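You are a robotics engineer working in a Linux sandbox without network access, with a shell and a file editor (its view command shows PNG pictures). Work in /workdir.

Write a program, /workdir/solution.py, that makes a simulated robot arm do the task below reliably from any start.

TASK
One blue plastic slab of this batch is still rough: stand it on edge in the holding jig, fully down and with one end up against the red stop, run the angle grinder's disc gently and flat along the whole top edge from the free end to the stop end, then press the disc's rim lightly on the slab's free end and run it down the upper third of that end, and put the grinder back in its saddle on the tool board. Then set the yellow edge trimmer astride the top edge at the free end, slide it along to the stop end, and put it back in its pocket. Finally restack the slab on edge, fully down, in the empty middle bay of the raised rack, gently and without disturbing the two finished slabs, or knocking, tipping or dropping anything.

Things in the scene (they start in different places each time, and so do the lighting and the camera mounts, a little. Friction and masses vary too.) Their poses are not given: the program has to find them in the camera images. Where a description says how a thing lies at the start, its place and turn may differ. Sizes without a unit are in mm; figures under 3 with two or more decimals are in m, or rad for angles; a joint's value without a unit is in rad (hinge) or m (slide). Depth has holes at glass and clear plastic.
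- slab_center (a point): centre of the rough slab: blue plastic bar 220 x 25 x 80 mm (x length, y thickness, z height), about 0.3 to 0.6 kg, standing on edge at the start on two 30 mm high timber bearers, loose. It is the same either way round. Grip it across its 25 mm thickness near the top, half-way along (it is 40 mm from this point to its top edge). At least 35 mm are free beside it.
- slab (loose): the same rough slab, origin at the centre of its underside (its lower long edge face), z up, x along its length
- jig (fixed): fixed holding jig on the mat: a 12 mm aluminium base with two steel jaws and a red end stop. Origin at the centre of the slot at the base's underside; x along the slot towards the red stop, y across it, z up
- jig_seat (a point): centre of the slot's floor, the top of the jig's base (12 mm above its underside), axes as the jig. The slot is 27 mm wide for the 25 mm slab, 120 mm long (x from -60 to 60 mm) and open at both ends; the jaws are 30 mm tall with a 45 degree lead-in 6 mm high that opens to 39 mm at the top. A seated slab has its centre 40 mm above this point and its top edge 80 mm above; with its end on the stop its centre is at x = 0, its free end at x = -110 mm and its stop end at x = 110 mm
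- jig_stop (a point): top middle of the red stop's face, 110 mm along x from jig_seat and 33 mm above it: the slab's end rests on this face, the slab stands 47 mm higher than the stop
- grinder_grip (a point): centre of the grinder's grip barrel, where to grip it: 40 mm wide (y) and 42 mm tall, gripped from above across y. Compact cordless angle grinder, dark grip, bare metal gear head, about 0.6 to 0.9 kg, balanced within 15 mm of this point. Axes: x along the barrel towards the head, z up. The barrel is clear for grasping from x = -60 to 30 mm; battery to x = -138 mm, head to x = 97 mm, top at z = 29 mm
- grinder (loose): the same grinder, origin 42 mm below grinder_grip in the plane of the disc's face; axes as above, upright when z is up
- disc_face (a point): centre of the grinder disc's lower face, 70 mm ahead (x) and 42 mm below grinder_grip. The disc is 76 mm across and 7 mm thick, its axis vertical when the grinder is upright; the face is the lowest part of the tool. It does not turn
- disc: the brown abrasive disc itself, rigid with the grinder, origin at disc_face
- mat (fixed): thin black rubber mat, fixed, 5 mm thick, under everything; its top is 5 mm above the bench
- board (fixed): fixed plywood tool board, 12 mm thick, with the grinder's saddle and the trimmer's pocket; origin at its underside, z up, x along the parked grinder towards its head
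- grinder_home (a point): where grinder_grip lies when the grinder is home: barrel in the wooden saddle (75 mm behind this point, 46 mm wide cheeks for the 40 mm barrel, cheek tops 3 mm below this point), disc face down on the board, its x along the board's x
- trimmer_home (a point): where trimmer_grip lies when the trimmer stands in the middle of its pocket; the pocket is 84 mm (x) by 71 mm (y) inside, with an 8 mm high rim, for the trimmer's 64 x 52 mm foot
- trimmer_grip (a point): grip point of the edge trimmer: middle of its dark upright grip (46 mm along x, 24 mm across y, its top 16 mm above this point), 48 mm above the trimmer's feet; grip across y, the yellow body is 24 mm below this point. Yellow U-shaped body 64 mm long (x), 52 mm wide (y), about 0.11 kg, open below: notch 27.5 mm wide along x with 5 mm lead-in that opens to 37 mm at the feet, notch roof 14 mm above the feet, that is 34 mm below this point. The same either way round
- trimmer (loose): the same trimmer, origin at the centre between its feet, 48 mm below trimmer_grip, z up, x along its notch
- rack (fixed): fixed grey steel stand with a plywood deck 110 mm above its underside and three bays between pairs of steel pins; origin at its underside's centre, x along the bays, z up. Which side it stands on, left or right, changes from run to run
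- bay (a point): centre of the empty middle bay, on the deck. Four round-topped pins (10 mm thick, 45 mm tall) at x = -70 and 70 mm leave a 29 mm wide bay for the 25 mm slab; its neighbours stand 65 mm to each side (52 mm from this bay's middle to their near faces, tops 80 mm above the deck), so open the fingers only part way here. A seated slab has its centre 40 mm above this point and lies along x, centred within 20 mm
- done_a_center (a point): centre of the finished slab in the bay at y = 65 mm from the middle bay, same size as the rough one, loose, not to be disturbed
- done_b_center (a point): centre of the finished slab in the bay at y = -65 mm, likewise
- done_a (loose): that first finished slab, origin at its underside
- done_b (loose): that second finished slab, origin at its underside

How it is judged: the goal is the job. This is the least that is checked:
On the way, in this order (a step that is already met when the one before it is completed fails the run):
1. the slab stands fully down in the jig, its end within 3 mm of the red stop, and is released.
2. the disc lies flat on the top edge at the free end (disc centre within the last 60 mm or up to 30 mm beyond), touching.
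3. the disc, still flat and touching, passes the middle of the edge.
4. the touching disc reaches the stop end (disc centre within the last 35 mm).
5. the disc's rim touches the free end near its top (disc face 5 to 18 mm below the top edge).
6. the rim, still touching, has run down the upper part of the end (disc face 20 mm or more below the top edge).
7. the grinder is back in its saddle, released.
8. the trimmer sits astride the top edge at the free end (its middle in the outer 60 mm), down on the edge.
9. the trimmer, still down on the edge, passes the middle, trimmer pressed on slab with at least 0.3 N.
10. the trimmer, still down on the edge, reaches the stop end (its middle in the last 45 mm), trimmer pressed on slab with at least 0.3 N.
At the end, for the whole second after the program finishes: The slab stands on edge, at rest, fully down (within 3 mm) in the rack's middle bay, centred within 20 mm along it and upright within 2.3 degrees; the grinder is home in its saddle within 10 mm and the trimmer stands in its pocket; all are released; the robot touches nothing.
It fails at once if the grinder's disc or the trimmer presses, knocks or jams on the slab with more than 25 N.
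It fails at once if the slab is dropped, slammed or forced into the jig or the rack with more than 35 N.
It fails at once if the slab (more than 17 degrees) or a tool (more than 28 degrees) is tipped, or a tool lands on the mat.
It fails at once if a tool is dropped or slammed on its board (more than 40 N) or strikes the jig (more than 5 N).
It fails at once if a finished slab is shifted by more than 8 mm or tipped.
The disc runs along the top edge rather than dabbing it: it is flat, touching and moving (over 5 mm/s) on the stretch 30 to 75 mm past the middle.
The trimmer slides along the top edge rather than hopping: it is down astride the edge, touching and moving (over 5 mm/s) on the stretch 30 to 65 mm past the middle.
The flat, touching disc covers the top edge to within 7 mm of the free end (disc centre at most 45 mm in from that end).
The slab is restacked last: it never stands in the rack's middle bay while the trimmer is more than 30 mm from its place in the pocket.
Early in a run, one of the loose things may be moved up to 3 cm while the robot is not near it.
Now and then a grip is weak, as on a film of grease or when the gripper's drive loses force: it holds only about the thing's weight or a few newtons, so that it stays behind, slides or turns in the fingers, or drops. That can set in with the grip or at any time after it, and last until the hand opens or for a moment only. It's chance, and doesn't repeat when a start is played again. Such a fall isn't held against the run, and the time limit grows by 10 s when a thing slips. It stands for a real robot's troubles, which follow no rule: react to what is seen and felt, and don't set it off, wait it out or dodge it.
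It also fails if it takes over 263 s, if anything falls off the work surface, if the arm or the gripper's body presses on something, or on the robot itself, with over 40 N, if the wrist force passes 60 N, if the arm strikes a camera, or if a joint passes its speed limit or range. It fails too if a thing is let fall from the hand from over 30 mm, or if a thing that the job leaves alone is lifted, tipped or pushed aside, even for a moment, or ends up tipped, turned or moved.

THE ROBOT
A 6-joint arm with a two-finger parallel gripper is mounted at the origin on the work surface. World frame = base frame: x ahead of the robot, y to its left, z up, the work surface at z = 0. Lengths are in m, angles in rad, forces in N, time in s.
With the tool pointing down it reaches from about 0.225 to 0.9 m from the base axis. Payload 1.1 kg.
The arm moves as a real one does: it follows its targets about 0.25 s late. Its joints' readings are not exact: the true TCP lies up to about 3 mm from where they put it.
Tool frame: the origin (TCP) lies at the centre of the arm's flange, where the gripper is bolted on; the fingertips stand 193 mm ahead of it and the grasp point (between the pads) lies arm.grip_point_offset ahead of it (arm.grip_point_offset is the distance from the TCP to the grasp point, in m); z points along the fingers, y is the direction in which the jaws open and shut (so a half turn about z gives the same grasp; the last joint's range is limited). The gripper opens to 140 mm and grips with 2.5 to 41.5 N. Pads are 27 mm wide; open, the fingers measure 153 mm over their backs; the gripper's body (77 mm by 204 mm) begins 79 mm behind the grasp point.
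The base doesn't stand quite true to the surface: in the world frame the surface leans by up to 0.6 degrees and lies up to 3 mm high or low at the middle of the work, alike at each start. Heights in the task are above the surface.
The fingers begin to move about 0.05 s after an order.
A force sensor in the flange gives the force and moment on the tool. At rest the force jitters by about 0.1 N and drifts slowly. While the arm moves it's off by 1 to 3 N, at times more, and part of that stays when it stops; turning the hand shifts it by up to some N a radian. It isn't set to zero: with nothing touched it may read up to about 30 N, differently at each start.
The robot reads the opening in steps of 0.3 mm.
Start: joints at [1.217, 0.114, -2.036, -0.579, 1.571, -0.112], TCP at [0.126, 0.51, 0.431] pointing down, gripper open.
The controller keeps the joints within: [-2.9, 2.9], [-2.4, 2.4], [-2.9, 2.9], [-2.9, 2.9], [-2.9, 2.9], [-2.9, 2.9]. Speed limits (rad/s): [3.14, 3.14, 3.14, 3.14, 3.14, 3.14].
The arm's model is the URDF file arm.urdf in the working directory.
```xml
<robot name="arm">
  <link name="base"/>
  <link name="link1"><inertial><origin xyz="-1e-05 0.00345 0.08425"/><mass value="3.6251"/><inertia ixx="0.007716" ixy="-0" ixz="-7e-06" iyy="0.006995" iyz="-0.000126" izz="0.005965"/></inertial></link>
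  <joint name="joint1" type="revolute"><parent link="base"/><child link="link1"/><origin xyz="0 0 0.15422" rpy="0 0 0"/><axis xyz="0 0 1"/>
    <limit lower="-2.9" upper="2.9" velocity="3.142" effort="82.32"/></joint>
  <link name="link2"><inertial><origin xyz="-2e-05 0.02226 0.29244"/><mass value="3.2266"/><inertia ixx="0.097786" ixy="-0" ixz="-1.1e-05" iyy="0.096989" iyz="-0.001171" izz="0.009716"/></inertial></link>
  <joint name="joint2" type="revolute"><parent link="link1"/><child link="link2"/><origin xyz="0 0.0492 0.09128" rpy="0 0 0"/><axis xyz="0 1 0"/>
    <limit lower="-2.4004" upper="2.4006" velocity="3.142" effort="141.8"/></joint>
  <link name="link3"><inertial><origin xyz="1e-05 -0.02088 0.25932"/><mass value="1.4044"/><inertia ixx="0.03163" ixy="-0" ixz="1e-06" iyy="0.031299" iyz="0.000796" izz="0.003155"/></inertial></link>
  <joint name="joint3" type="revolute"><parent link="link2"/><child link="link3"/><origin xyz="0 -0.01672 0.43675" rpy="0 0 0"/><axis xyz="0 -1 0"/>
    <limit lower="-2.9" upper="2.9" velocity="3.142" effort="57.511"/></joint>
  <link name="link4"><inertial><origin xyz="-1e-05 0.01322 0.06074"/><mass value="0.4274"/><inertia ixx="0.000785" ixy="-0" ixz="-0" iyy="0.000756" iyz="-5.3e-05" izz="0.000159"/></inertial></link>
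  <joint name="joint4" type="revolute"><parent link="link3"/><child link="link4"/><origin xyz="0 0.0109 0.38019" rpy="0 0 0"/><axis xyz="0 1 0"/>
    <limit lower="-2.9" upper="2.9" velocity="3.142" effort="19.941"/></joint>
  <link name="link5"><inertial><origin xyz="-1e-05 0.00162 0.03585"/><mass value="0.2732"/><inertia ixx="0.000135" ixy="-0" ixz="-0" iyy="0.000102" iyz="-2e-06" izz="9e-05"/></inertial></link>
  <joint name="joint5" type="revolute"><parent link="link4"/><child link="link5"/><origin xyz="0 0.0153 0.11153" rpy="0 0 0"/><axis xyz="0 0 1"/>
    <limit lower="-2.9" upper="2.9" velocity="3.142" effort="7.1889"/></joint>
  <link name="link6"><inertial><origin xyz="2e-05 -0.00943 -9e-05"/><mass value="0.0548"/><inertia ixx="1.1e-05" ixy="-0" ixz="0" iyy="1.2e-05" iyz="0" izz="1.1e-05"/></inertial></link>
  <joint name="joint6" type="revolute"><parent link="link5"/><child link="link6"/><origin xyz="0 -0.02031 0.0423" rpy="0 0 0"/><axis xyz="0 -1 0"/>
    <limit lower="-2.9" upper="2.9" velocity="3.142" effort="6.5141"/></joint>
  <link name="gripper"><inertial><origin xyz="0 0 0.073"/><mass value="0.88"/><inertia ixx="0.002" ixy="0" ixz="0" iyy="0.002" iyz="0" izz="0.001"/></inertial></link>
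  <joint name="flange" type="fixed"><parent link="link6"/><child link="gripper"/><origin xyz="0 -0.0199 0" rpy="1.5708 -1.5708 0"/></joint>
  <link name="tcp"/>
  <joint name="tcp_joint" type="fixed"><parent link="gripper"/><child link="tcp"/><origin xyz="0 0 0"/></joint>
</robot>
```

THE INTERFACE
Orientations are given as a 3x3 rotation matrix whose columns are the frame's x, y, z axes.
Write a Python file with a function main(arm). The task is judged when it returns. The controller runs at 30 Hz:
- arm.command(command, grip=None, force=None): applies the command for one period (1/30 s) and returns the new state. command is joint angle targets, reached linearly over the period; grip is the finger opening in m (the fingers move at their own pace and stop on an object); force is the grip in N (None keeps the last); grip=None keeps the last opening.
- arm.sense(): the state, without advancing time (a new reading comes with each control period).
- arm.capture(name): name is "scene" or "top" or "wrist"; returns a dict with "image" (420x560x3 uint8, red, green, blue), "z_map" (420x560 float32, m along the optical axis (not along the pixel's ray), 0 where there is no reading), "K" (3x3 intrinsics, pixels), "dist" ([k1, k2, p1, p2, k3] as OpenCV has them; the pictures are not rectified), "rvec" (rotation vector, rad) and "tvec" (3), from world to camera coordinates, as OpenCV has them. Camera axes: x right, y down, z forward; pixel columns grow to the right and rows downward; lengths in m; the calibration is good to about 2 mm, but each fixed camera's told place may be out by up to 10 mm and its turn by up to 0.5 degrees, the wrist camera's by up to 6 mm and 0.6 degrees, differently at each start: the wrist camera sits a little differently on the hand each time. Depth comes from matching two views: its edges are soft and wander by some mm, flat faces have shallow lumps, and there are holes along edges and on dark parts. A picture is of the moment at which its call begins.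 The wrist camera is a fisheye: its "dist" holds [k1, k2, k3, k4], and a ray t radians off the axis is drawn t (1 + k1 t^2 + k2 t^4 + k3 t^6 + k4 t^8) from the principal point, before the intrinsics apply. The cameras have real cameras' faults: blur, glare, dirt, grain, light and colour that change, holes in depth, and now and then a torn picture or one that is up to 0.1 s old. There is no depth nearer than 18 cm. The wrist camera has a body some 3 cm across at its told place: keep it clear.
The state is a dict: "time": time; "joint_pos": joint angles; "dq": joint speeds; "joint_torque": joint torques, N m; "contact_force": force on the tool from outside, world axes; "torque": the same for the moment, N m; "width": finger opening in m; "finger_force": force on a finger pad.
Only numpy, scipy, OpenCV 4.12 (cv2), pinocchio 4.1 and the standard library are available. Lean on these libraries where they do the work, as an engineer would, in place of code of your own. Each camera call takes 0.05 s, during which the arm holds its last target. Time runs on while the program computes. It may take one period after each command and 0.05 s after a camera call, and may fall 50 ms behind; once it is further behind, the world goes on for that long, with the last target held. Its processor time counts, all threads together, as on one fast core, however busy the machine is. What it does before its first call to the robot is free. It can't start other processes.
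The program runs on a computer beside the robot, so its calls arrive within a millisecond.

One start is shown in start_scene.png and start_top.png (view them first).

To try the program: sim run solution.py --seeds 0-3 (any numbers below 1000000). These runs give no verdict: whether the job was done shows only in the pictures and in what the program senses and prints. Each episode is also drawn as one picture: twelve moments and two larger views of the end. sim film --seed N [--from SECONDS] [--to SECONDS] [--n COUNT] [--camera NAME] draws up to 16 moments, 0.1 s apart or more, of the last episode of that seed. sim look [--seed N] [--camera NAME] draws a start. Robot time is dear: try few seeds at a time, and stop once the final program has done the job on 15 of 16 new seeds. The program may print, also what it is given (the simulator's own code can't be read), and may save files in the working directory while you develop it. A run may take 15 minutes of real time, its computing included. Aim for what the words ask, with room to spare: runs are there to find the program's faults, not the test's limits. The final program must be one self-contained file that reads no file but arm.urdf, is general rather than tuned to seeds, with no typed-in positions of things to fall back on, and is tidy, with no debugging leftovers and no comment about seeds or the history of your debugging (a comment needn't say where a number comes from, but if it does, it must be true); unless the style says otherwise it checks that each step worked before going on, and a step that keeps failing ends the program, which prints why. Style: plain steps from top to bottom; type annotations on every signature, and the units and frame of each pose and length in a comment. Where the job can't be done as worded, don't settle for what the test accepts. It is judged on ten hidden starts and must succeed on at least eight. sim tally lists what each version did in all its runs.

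View /workdir/start_scene.png

View /workdir/start_top.png

```bash
cd /workdir; ls -la; sim --help; sim run --help; sim look --help; sim film --help; nproc; python -V
```

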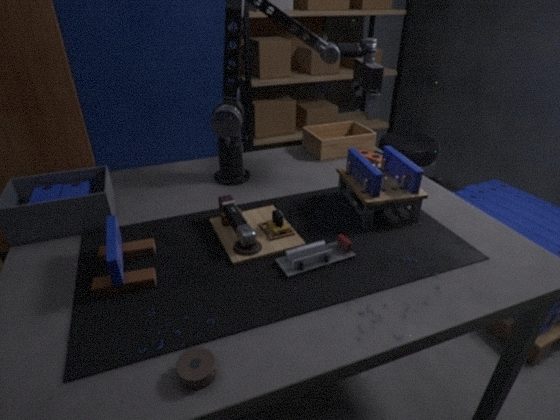

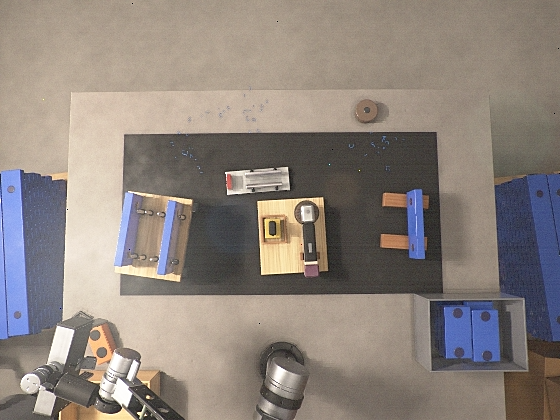

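```text
total 784
drwxr-xr-x  3 agent agent   4096 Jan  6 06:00 .
drwxr-xr-x 23 root  root    4096 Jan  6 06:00 ..
-rw-r--r--  1 agent agent   3027 Jan  1  1970 arm.urdf
drwxr-xr-x  2 agent agent   4096 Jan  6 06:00 pics
-rw-r--r--  1 agent agent 389755 Jan  1  1970 start_scene.png
-rw-r--r--  1 agent agent 390461 Jan  1  1970 start_top.png
usage: sim [-h] {run,look,film,tally} ...

positional arguments:
  {run,look,film,tally}

options:
  -h, --help            show this help message and exit
usage: sim run [-h] [--seeds SEEDS] [--film] program

positional arguments:
  program

options:
  -h, --help     show this help message and exit
  --seeds SEEDS
  --film
usage: sim look [-h] [--seed SEED] [--camera CAMERA]

options:
  -h, --help       show this help message and exit
  --seed SEED
  --camera CAMERA
usage: sim film [-h] [--seed SEED] [--from START] [--to STOP] [--n N]
                [--camera CAMERA]

options:
  -h, --help       show this help message and exit
  --seed SEED
  --from START
  --to STOP
  --n N
  --camera CAMERA
4
Python 3.13.15
```

```bash
cd /workdir; for s in 0 1 2 3 4 5 6 7; do sim look --seed $s --camera top; done; sim look --seed 0 --camera wrist; sim look --seed 0; ls -la pics; sim tally; python -c "import cv2, pinocchio, scipy; print('ok')"; pip list 2>/dev/null
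```

```text
picture: /workdir/pics/look_1.png
picture: /workdir/pics/look_2.png
picture: /workdir/pics/look_3.png
picture: /workdir/pics/look_4.png
picture: /workdir/pics/look_5.png
picture: /workdir/pics/look_6.png
picture: /workdir/pics/look_7.png
picture: /workdir/pics/look_8.png
picture: /workdir/pics/look_9.png
picture: /workdir/pics/look_10.png
total 3608
drwxr-xr-x 2 agent agent   4096 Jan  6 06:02 .
drwxr-xr-x 3 agent agent   4096 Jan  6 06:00 ..
-rw-r--r-- 1 agent agent 289835 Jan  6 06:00 look_1.png
-rw-r--r-- 1 agent agent 404876 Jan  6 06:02 look_10.png
-rw-r--r-- 1 agent agent 300969 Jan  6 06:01 look_2.png
-rw-r--r-- 1 agent agent 526177 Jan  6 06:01 look_3.png
-rw-r--r-- 1 agent agent 371250 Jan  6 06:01 look_4.png
-rw-r--r-- 1 agent agent 297819 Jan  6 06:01 look_5.png
-rw-r--r-- 1 agent agent 297673 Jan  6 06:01 look_6.png
-rw-r--r-- 1 agent agent 537468 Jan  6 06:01 look_7.png
-rw-r--r-- 1 agent agent 297547 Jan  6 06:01 look_8.png
-rw-r--r-- 1 agent agent 346832 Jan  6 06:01 look_9.png
no runs yet
ok
```

```bash
cd /workdir; mkdir -p dev; python -c "
import cv2,numpy as np
im=[cv2.imread(f'pics/look_{i}.png') for i in range(1,11)]
print([i.shape for i in im])
cv2.imwrite('dev/m.png',np.vstack([np.hstack(im[0:3]),np.hstack(im[3:6]),np.hstack(im[6:9])]))"
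```

View /workdir/dev/m.png

```text
[(420, 560, 3), (420, 560, 3), (420, 560, 3), (420, 560, 3), (420, 560, 3), (420, 560, 3), (420, 560, 3), (420, 560, 3), (420, 560, 3), (420, 560, 3)]
```

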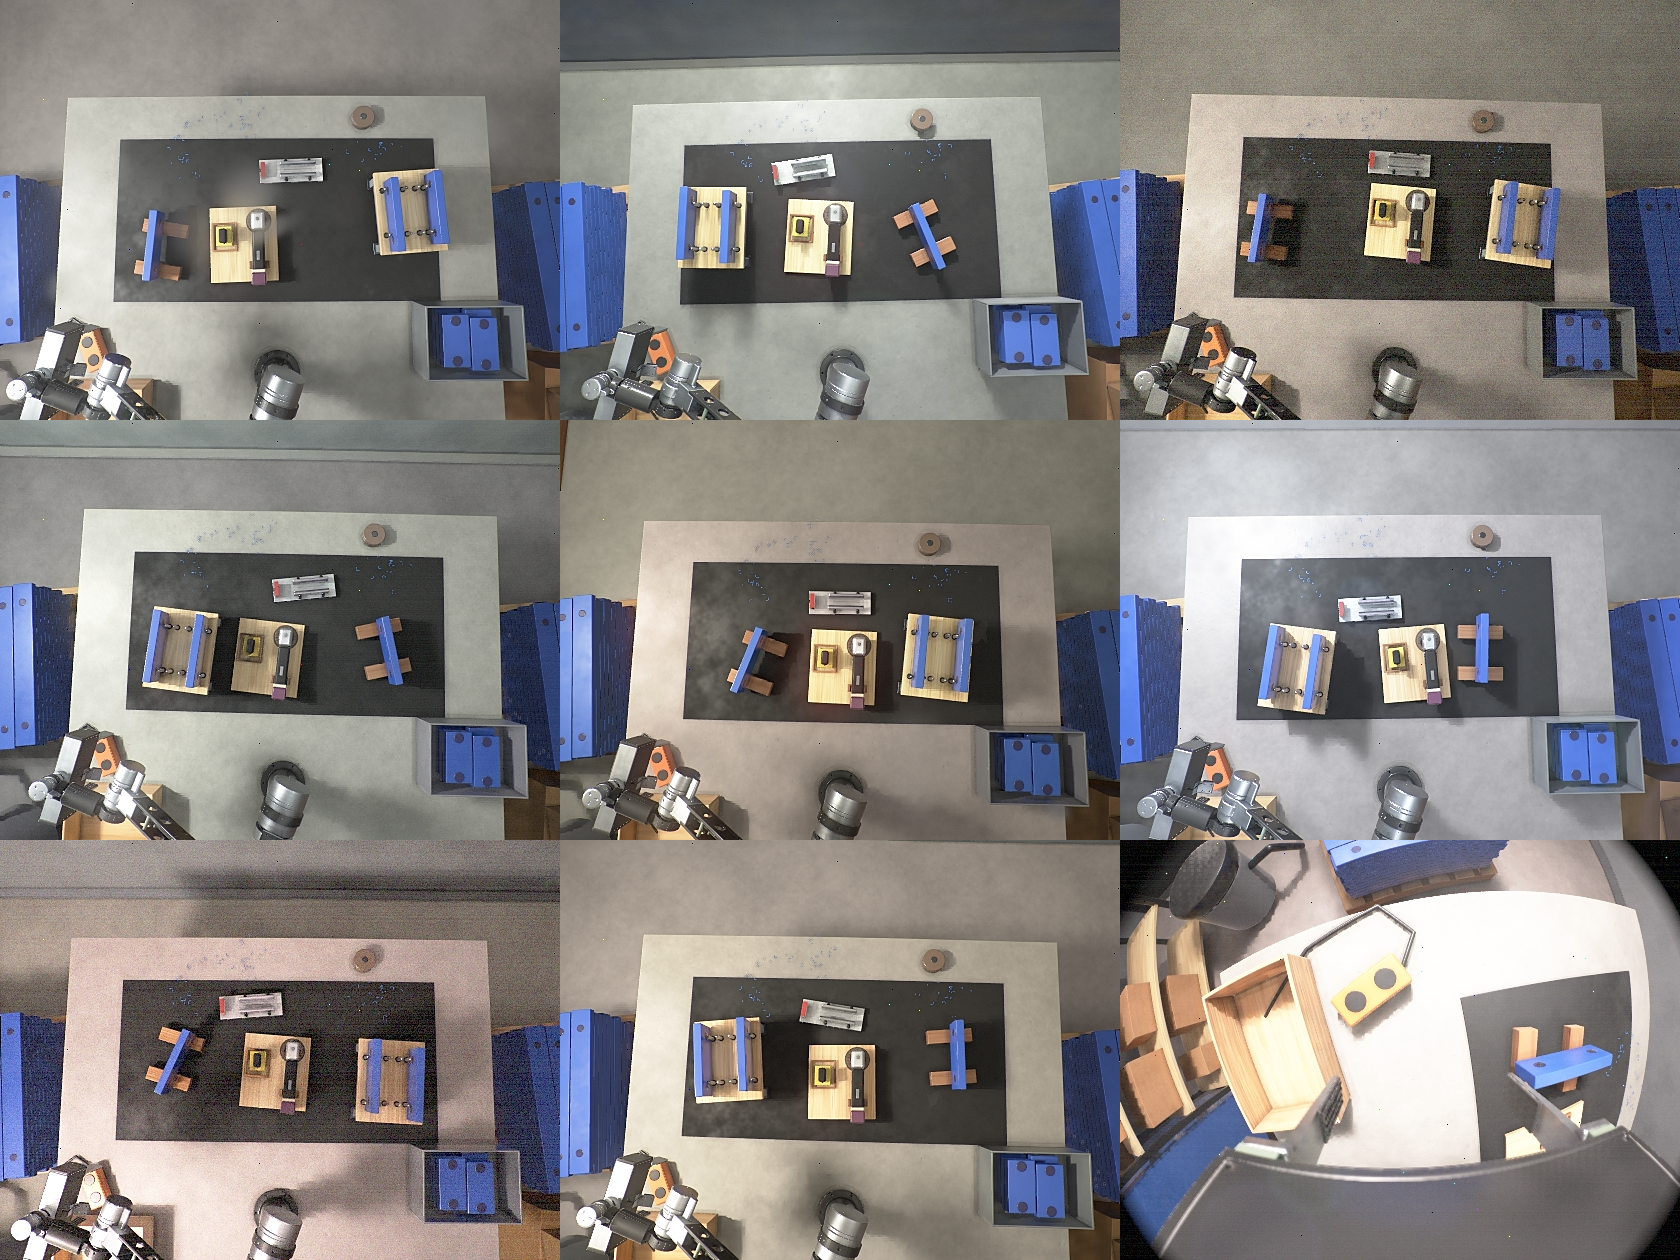

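```bash
cd /workdir; cat > dev/c0.py <<'E'
import numpy as np, pickle, pinocchio as pin, cv2
def main(arm):
    m=pin.buildModelFromUrdf('arm.urdf'); d=m.createData(); f=m.getFrameId('tcp')
    def fk(q):
        pin.framesForwardKinematics(m,d,np.array(q)); return d.oMf[f].homogeneous.copy()
    s=arm.sense(); print(s, arm.grip_point_offset, dir(arm))
    T=fk(s['joint_pos']); print(T)
    out={}
    for n in ('top','scene','wrist'):
        c=arm.capture(n); out[n]=c
        R=cv2.Rodrigues(np.array(c['rvec']))[0]; C=np.eye(4); C[:3,:3]=R.T; C[:3,3]=-R.T@np.array(c['tvec']).ravel()
        print(n,c['K'],c['dist'],C,sep='\n')
    print(np.linalg.inv(T)@C)
    pickle.dump(out,open('dev/c0.pkl','wb'))
E
sim run dev/c0.py --seeds 0; ls dev pics
```

```text
seed 0: ran (1.45 s)
  peaks (forces smoothed over 0.04 s; joint_speed as a share of its limit): {'wrist_N': 0.02, 'joint_speed': 0.0}
  printed:
    {'time': 0.0, 'joint_pos': array([ 1.21699345,  0.11381638, -2.03698332, -0.57775799,  1.57079709,
           -0.11200531]), 'dq': array([ 3.12351667e-04, -5.18270854e-04, -1.06493265e-04,  2.93894175e-04,
           -1.33775533e-04,  7.07089068e-05]), 'joint_torque': array([ 8.49968919e-02, -1.45568325e+01,  1.02623259e+01, -2.16320228e+00,
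            1.54301769e-03,  4.83125307e-03]), 'contact_force': array([  8.03214393,  15.13237002, -25.32723656]), 'torque': array([ 0.39139142, -0.48669944, -0.16519482]), 'finger_force': 0.0, 'width': 0.13952} 0.1813 ['MotionError', '__class__', '__delattr__', '__dict__', '__dir__', '__doc__', '__eq__', '__format__', '__ge__', '__getattribute__', '__getstate__', '__gt__', '__hash__', '__init__', '__init_subclass__', '__le__', '__lt__', '__module__', '__ne__', '__new__', '__reduce__', '__reduce_ex__', '__repr__', '__setattr__', '__sizeof__', '__str__', '__subclasshook__', '__weakref__', 'capture', 'command', 'grip_point_offset', 'sense']
    [[ 2.39450979e-01  9.70908140e-01 -7.82234641e-04  1.25587273e-01]
     [ 9.70905892e-01 -2.39452121e-01 -2.10515895e-03  5.09394388e-01]
     [-2.23122370e-03 -2.55393851e-04 -9.99997478e-01  4.30514589e-01]
     [ 0.00000000e+00  0.00000000e+00  0.00000000e+00  1.00000000e+00]]
    top
    [[378.09916667   0.         283.57166667]
     [  0.         377.62083333 209.75083333]
     [  0.           0.           1.        ]]
    [-0.0562   0.06441  0.0006   0.00081 -0.02084]
    [[-0.01020196 -0.99398252  0.10906265  0.40306821]
     [-0.99993724  0.00963605 -0.00571464 -0.01544538]
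     [ 0.00462932 -0.1091141  -0.99401845  1.2870427 ]
     [ 0.          0.          0.          1.        ]]
    scene
    [[376.075   0.    280.375]
     [  0.    375.9   209.85 ]
     [  0.      0.      1.   ]]
    [-0.028   0.0185  0.      0.      0.    ]
    [[ 0.36734964  0.50908578 -0.77838674  1.34508348]
     [ 0.9300668  -0.1961399   0.31065235 -0.33759147]
     [ 0.005476   -0.83806969 -0.5455357   0.69180466]
     [ 0.          0.          0.          1.        ]]
    wrist
    [[232.001875   0.       276.4025  ]
     [  0.       232.290625 208.84375 ]
     [  0.         0.         1.      ]]
    [-1.84e-02 -1.22e-03 -1.33e-03  4.00e-05]
    [[ 0.97098652 -0.22925595 -0.06802121  0.12228761]
     [-0.23912758 -0.93297003 -0.26904447  0.5924792 ]
     [-0.00178171  0.2775043  -0.96072274  0.41093752]
     [ 0.          0.          0.          1.        ]]
    [[ 3.37273025e-04 -9.61340833e-01 -2.75361016e-01  7.99211066e-02]
     [ 9.99998779e-01  7.44315385e-04 -1.37371718e-03 -2.30935073e-02]
     [ 1.52556586e-03 -2.75360216e-01  9.61339911e-01  1.94046928e-02]
     [ 0.00000000e+00  0.00000000e+00  0.00000000e+00  1.00000000e+00]]
1 run
dev:
c0.pkl
c0.py
m.png

pics:
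look_1.png
look_10.png
look_2.png
look_3.png
look_4.png
look_5.png
look_6.png
look_7.png
look_8.png
look_9.png
```

```bash
cd /workdir; cat > dev/v0.py <<'E'
import numpy as np, pickle, cv2
o=pickle.load(open('dev/c0.pkl','rb'))
def cloud(c,fish=False):
    v,u=np.mgrid[:420,:560]; p=np.stack([u,v],-1).reshape(-1,1,2).astype(float)
    n=(cv2.fisheye.undistortPoints if fish else cv2.undistortPoints)(p,np.array(c['K']),np.array(c['dist'])).reshape(420,560,2)
    z=c['z_map'][...,None]; P=np.concatenate([n*z,z],-1)
    R=cv2.Rodrigues(np.array(c['rvec']))[0]
    return (P-np.array(c['tvec']).ravel())@R
rows=[]
for n,sl in (('top',np.s_[120:320,100:480]),('scene',np.s_[120:320,100:480])):
    c=o[n]; P=cloud(c); h=cv2.applyColorMap(np.clip((P[...,2]+.02)/.23*255,0,255).astype(np.uint8),cv2.COLORMAP_TURBO); h[c['z_map']==0]=0
    rows.append(np.hstack([cv2.resize(x[sl],None,fx=2.5,fy=2.5,interpolation=cv2.INTER_NEAREST) for x in (c['image'][...,::-1],h)]))
cv2.imwrite('dev/m.png',np.vstack(rows))
E
python dev/v0.py
```

View /workdir/dev/m.png

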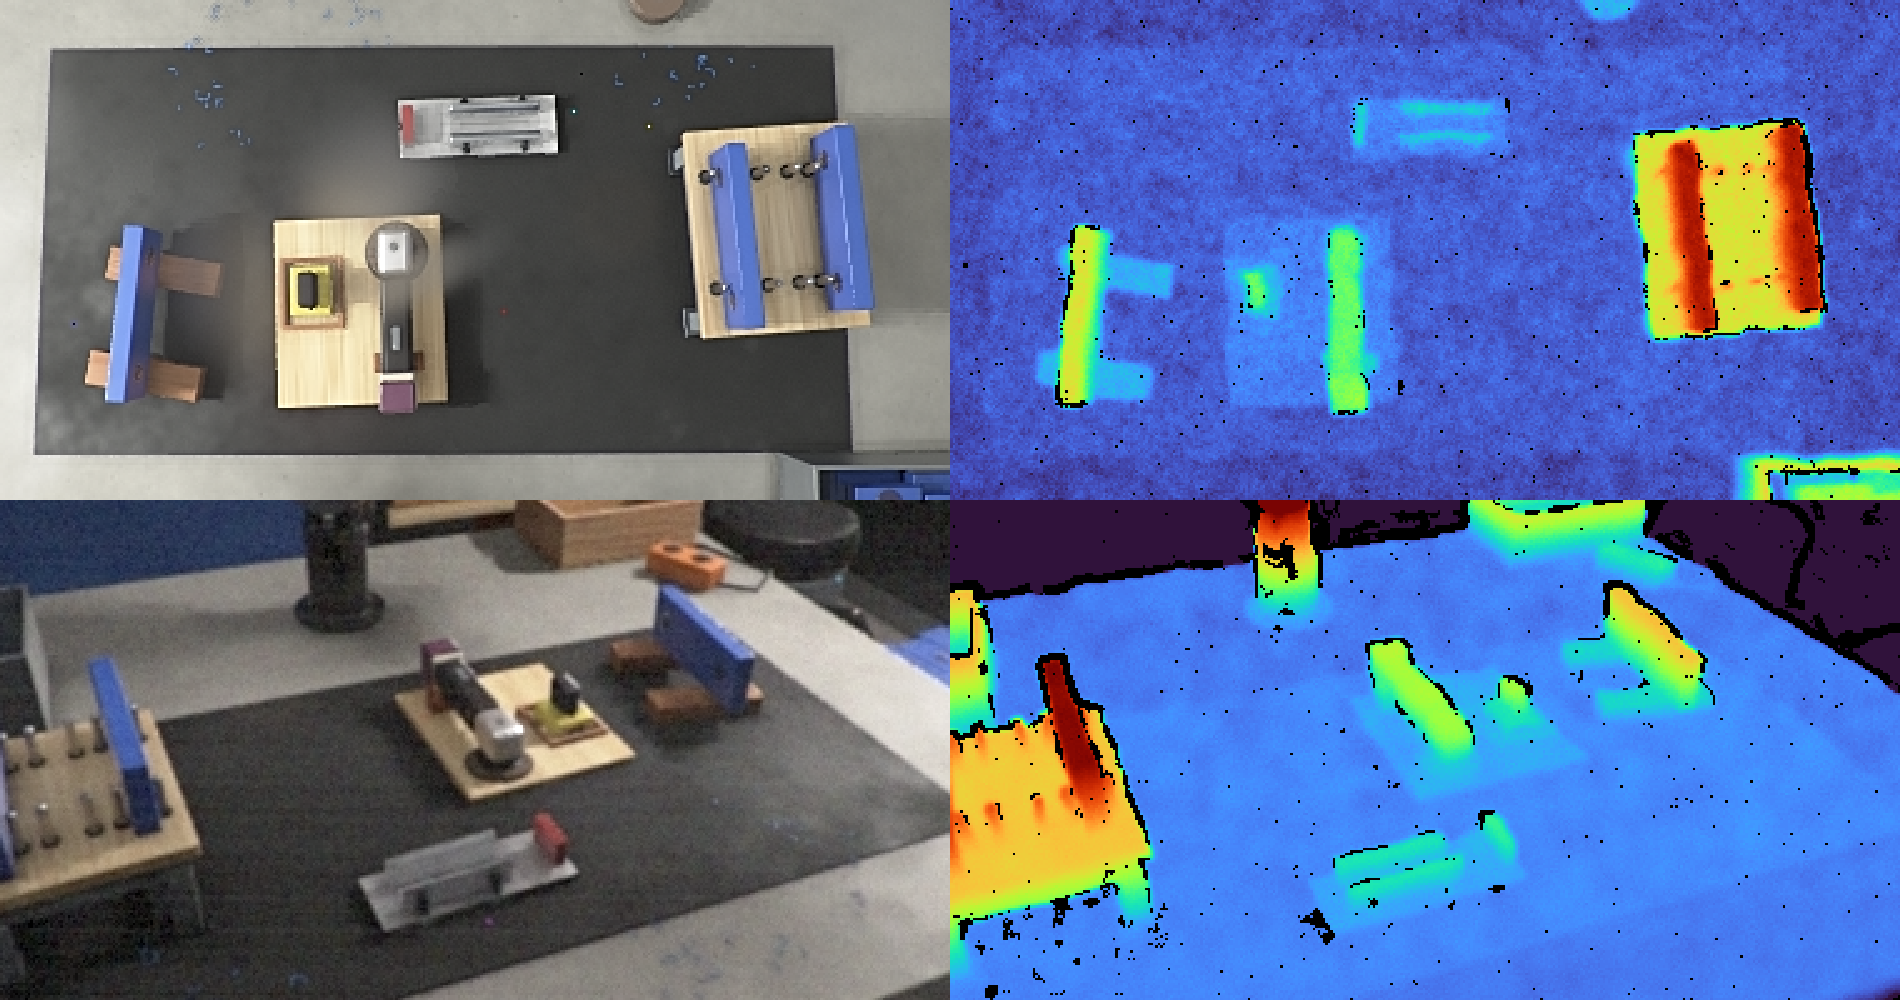

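```bash
cd /workdir; cat > dev/lib0.py <<'E'
import numpy as np, pickle, pinocchio as pin, cv2
from scipy.spatial.transform import Rotation as Rot
m=pin.buildModelFromUrdf('arm.urdf'); d=m.createData(); f=m.getFrameId('tcp')
FL=np.diag([1.,-1,-1,1]); FL[2,3]=0.1813
def fk(q):
    pin.framesForwardKinematics(m,d,np.array(q)); return d.oMf[f].homogeneous@FL
def ik(H,q):
    T=pin.SE3(H@np.linalg.inv(FL)); q=q.copy()
    for _ in range(20):
        pin.framesForwardKinematics(m,d,q); e=pin.log6(d.oMf[f].actInv(T)).vector
        if np.linalg.norm(e)<1e-7: break
        q+=np.linalg.solve(pin.computeFrameJacobian(m,d,q,f),e)
    return q
def pose(x,y,z,yaw):
    T=np.eye(4); T[:3,:3]=Rot.from_euler('z',yaw).as_matrix(); T[:3,3]=x,y,z; return T
def cloud(c,fish=False):
    v,u=np.mgrid[:420,:560]; p=np.stack([u,v],-1).reshape(-1,1,2).astype(float)
    n=(cv2.fisheye.undistortPoints if fish else cv2.undistortPoints)(p,np.array(c['K']),np.array(c['dist'])).reshape(420,560,2)
    z=c['z_map'][...,None]; P=np.concatenate([n*z,z],-1)
    R=cv2.Rodrigues(np.array(c['rvec']))[0]
    return (P-np.array(c['tvec']).ravel())@R
# boxes: x0,x1,y0,y1,top above mat (mm)
SH={'rack':[(-150,150,-135,135,0),(-120,120,-100,100,110),(-110,110,52,78,190),(-110,110,-78,-52,190)],
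 'slab':[(-135,135,-40,40,5),(-110,110,-13,13,110)],
 'grinder':[(-160,125,-50,50,12),(-138,97,-20,20,78)],
 'jig':[(-90,150,-55,55,0),(-70,130,-38,38,12),(-60,60,14,24,40),(-60,60,-24,-14,40),(110,122,-24,24,42)]}
CELL=.004; X0,Y0=.1,-.75; NX,NY=200,375
def hmap(c):
    P=cloud(c)[c['z_map']>0]
    ok=(P[:,0]>.2)&(P[:,0]<.7)&(abs(P[:,1])<.5); Q=P[ok]; A=np.c_[Q[:,:2],np.ones(len(Q))]
    k=abs(Q[:,2])<.03
    for t in (.015,.008,.005,.005):
        w=np.linalg.lstsq(A[k],Q[k,2],rcond=None)[0]; k=abs(A@w-Q[:,2])<t
    h=P[:,2]-P[:,:2]@w[:2]-w[2]
    i=np.round((P[:,0]-X0)/CELL).astype(int); j=np.round((P[:,1]-Y0)/CELL).astype(int)
    ok=(i>=0)&(i<NX)&(j>=0)&(j<NY)
    H=np.full((NX,NY),-1,np.float32); np.maximum.at(H,(i[ok],j[ok]),h[ok])
    return H,w
def match(H,name):
    valid=(H>-.5).astype(np.float32); Hh=H*valid
    best=(1e9,)
    r=52; gx,gy=np.mgrid[-r:r+1,-r:r+1]*CELL*1000
    for yaw in np.radians(np.arange(-180,180,4) if name in('jig','grinder') else np.arange(-90,90,4)):
        x=gx*np.cos(yaw)+gy*np.sin(yaw); y=-gx*np.sin(yaw)+gy*np.cos(yaw)
        T=np.zeros(x.shape,np.float32); M=T.copy()
        for x0,x1,y0,y1,z in SH[name]:
            k=(x>=x0)&(x<=x1)&(y>=y0)&(y<=y1); T[k]=z/1000; M[k]=1
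        F=lambda a,b: cv2.filter2D(a,-1,b,borderType=cv2.BORDER_CONSTANT)
        n=F(valid,M)
        e=(F(Hh*Hh,M)-2*F(Hh,T)+F(valid,T*T))/np.maximum(n,1); e[n<.6*M.sum()]=1
        i,j=np.unravel_index(e.argmin(),e.shape)
        if e[i,j]<best[0]: best=(e[i,j],X0+i*CELL,Y0+j*CELL,yaw)
    return best
if __name__=='__main__':
    import time
    o=pickle.load(open('dev/c0.pkl','rb')); t=time.time(); H,w=hmap(o['top']); print(w)
    for n in SH: print(n,np.round(match(H,n),5),time.time()-t)
E
python dev/lib0.py
cat dev/lib0.py | sed '/__main__/,$d' > dev/c1.py; cat >> dev/c1.py <<'E'
def main(arm):
    s=arm.sense(); q=np.array(s['joint_pos']); log=[]; shots=[]
    top=arm.capture('top'); H,w=hmap(top); P={n:match(H,n)[1:] for n in SH}; print(P,w)
    cur=np.r_[fk(q)[:3,3],np.arctan2(fk(q)[1,0],fk(q)[0,0])]
    def go(t):
        nonlocal q,cur
        t=np.array(t); T=max(.5,np.linalg.norm(t[:3]-cur[:3])/.25,abs(t[3]-cur[3])/1.2); n=int(T*30)
        for i in range(1,n+21):
            u=min(i/n,1); u=u**3*(10-15*u+6*u*u)
            q=ik(pose(*(cur+(t-cur)*u)),q); s=arm.command(q); log.append((q,s))
        cur=t
    order=sorted(P,key=lambda n:-P[n][1])
    go([*cur[:2],.3,cur[3]])
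    for n in order:
        x,y,yaw=P[n]; z={'rack':.25,'slab':.18,'grinder':.14,'jig':.11}[n]
        if n=='grinder': x-=.04*np.sin(yaw); y+=.04*np.cos(yaw)
        go([x,y,.26,cur[3]])
        b=np.arctan2(y,x); ys=[yaw+k*np.pi/2 for k in range(-5,5) if abs(yaw+k*np.pi/2-b)<2.5]
        if abs(ys[0]-cur[3])>abs(ys[-1]-cur[3]): ys=ys[::-1]
        go([x,y,.26,ys[0]])
        for a in ys:
            go([x,y,z,a]); shots.append((n,arm.sense(),arm.capture('wrist')))
        go([x,y,.26,cur[3]])
    k=int(abs(P['jig'][1])*1e3)+int(P['slab'][0]*1e6)
    pickle.dump(dict(top=top,P=P,shots=shots,log=log),open(f'dev/c1_{k}.pkl','wb')); print(k)
E
sim run dev/c1.py --seeds 0-2; ls dev
```

```text
[ 0.00751469 -0.00143868  0.00117355]
rack [ 0.00114  0.52    -0.418    0.03491] 3.93625545501709
slab [ 0.00094  0.42     0.398   -0.10472] 7.495728015899658
grinder [1.80e-04 4.36e-01 6.20e-02 0.00e+00] 14.900050401687622
jig [ 7.00000e-05  6.80000e-01 -7.00000e-02  1.53589e+00] 22.46061611175537
seed 0: ran (52.63 s, 6.14 s of it while the program computed)
  peaks (forces smoothed over 0.04 s; joint_speed as a share of its limit): {'wrist_N': 1.5, 'joint_speed': 0.67}
  printed:
    {'rack': (np.float64(0.52), np.float64(-0.418), np.float64(0.03490658503988659)), 'slab': (np.float64(0.42000000000000004), np.float64(0.39800000000000013), np.float64(-0.10471975511965978)), 'grinder': (np.float64(0.43600000000000005), np.float64(0.062000000000000055), np.float64(0.0)), 'jig': (np.float64(0.6799999999999999), np.float64(-0.06999999999999995), np.float64(1.53588974175501))} [ 0.00751469 -0.00143868  0.00117355]
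    420069
seed 1: ran (50.03 s, 5.83 s of it while the program computed)
  peaks (forces smoothed over 0.04 s; joint_speed as a share of its limit): {'wrist_N': 1.5, 'joint_speed': 0.67}
  printed:
    {'rack': (np.float64(0.476), np.float64(0.4139999999999999), np.float64(-0.03490658503988659)), 'slab': (np.float64(0.43200000000000005), np.float64(-0.27), np.float64(0.3839724354387525)), 'grinder': (np.float64(0.40800000000000003), np.float64(0.03400000000000003), np.float64(3.07177948351002)), 'jig': (np.float64(0.6839999999999999), np.float64(0.11399999999999999), np.float64(1.7453292519943295))} [0.00750637 0.0054275  0.00108165]
    432113
seed 2: ran (50.57 s, 6.17 s of it while the program computed)
  peaks (forces smoothed over 0.04 s; joint_speed as a share of its limit): {'wrist_N': 1.51, 'joint_speed': 0.67}
  printed:
    {'rack': (np.float64(0.492), np.float64(-0.398), np.float64(-0.17453292519943295)), 'slab': (np.float64(0.472), np.float64(0.44199999999999995), np.float64(-0.10471975511965978)), 'grinder': (np.float64(0.504), np.float64(-0.061999999999999944), np.float64(-0.06981317007977318)), 'jig': (np.float64(0.708), np.float64(-0.026000000000000023), np.float64(1.53588974175501))} [ 0.01672318 -0.00176302  0.00588798]
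    472026
seed 0 drawn, picture: /workdir/pics/film_4_0.png
seed 1 drawn, picture: /workdir/pics/film_4_1.png
seed 2 drawn, picture: /workdir/pics/film_4_2.png
3 run
c0.pkl
c0.py
c1.py
c1_420069.pkl
c1_432113.pkl
c1_472026.pkl
lib0.py
m.png
v0.py
```

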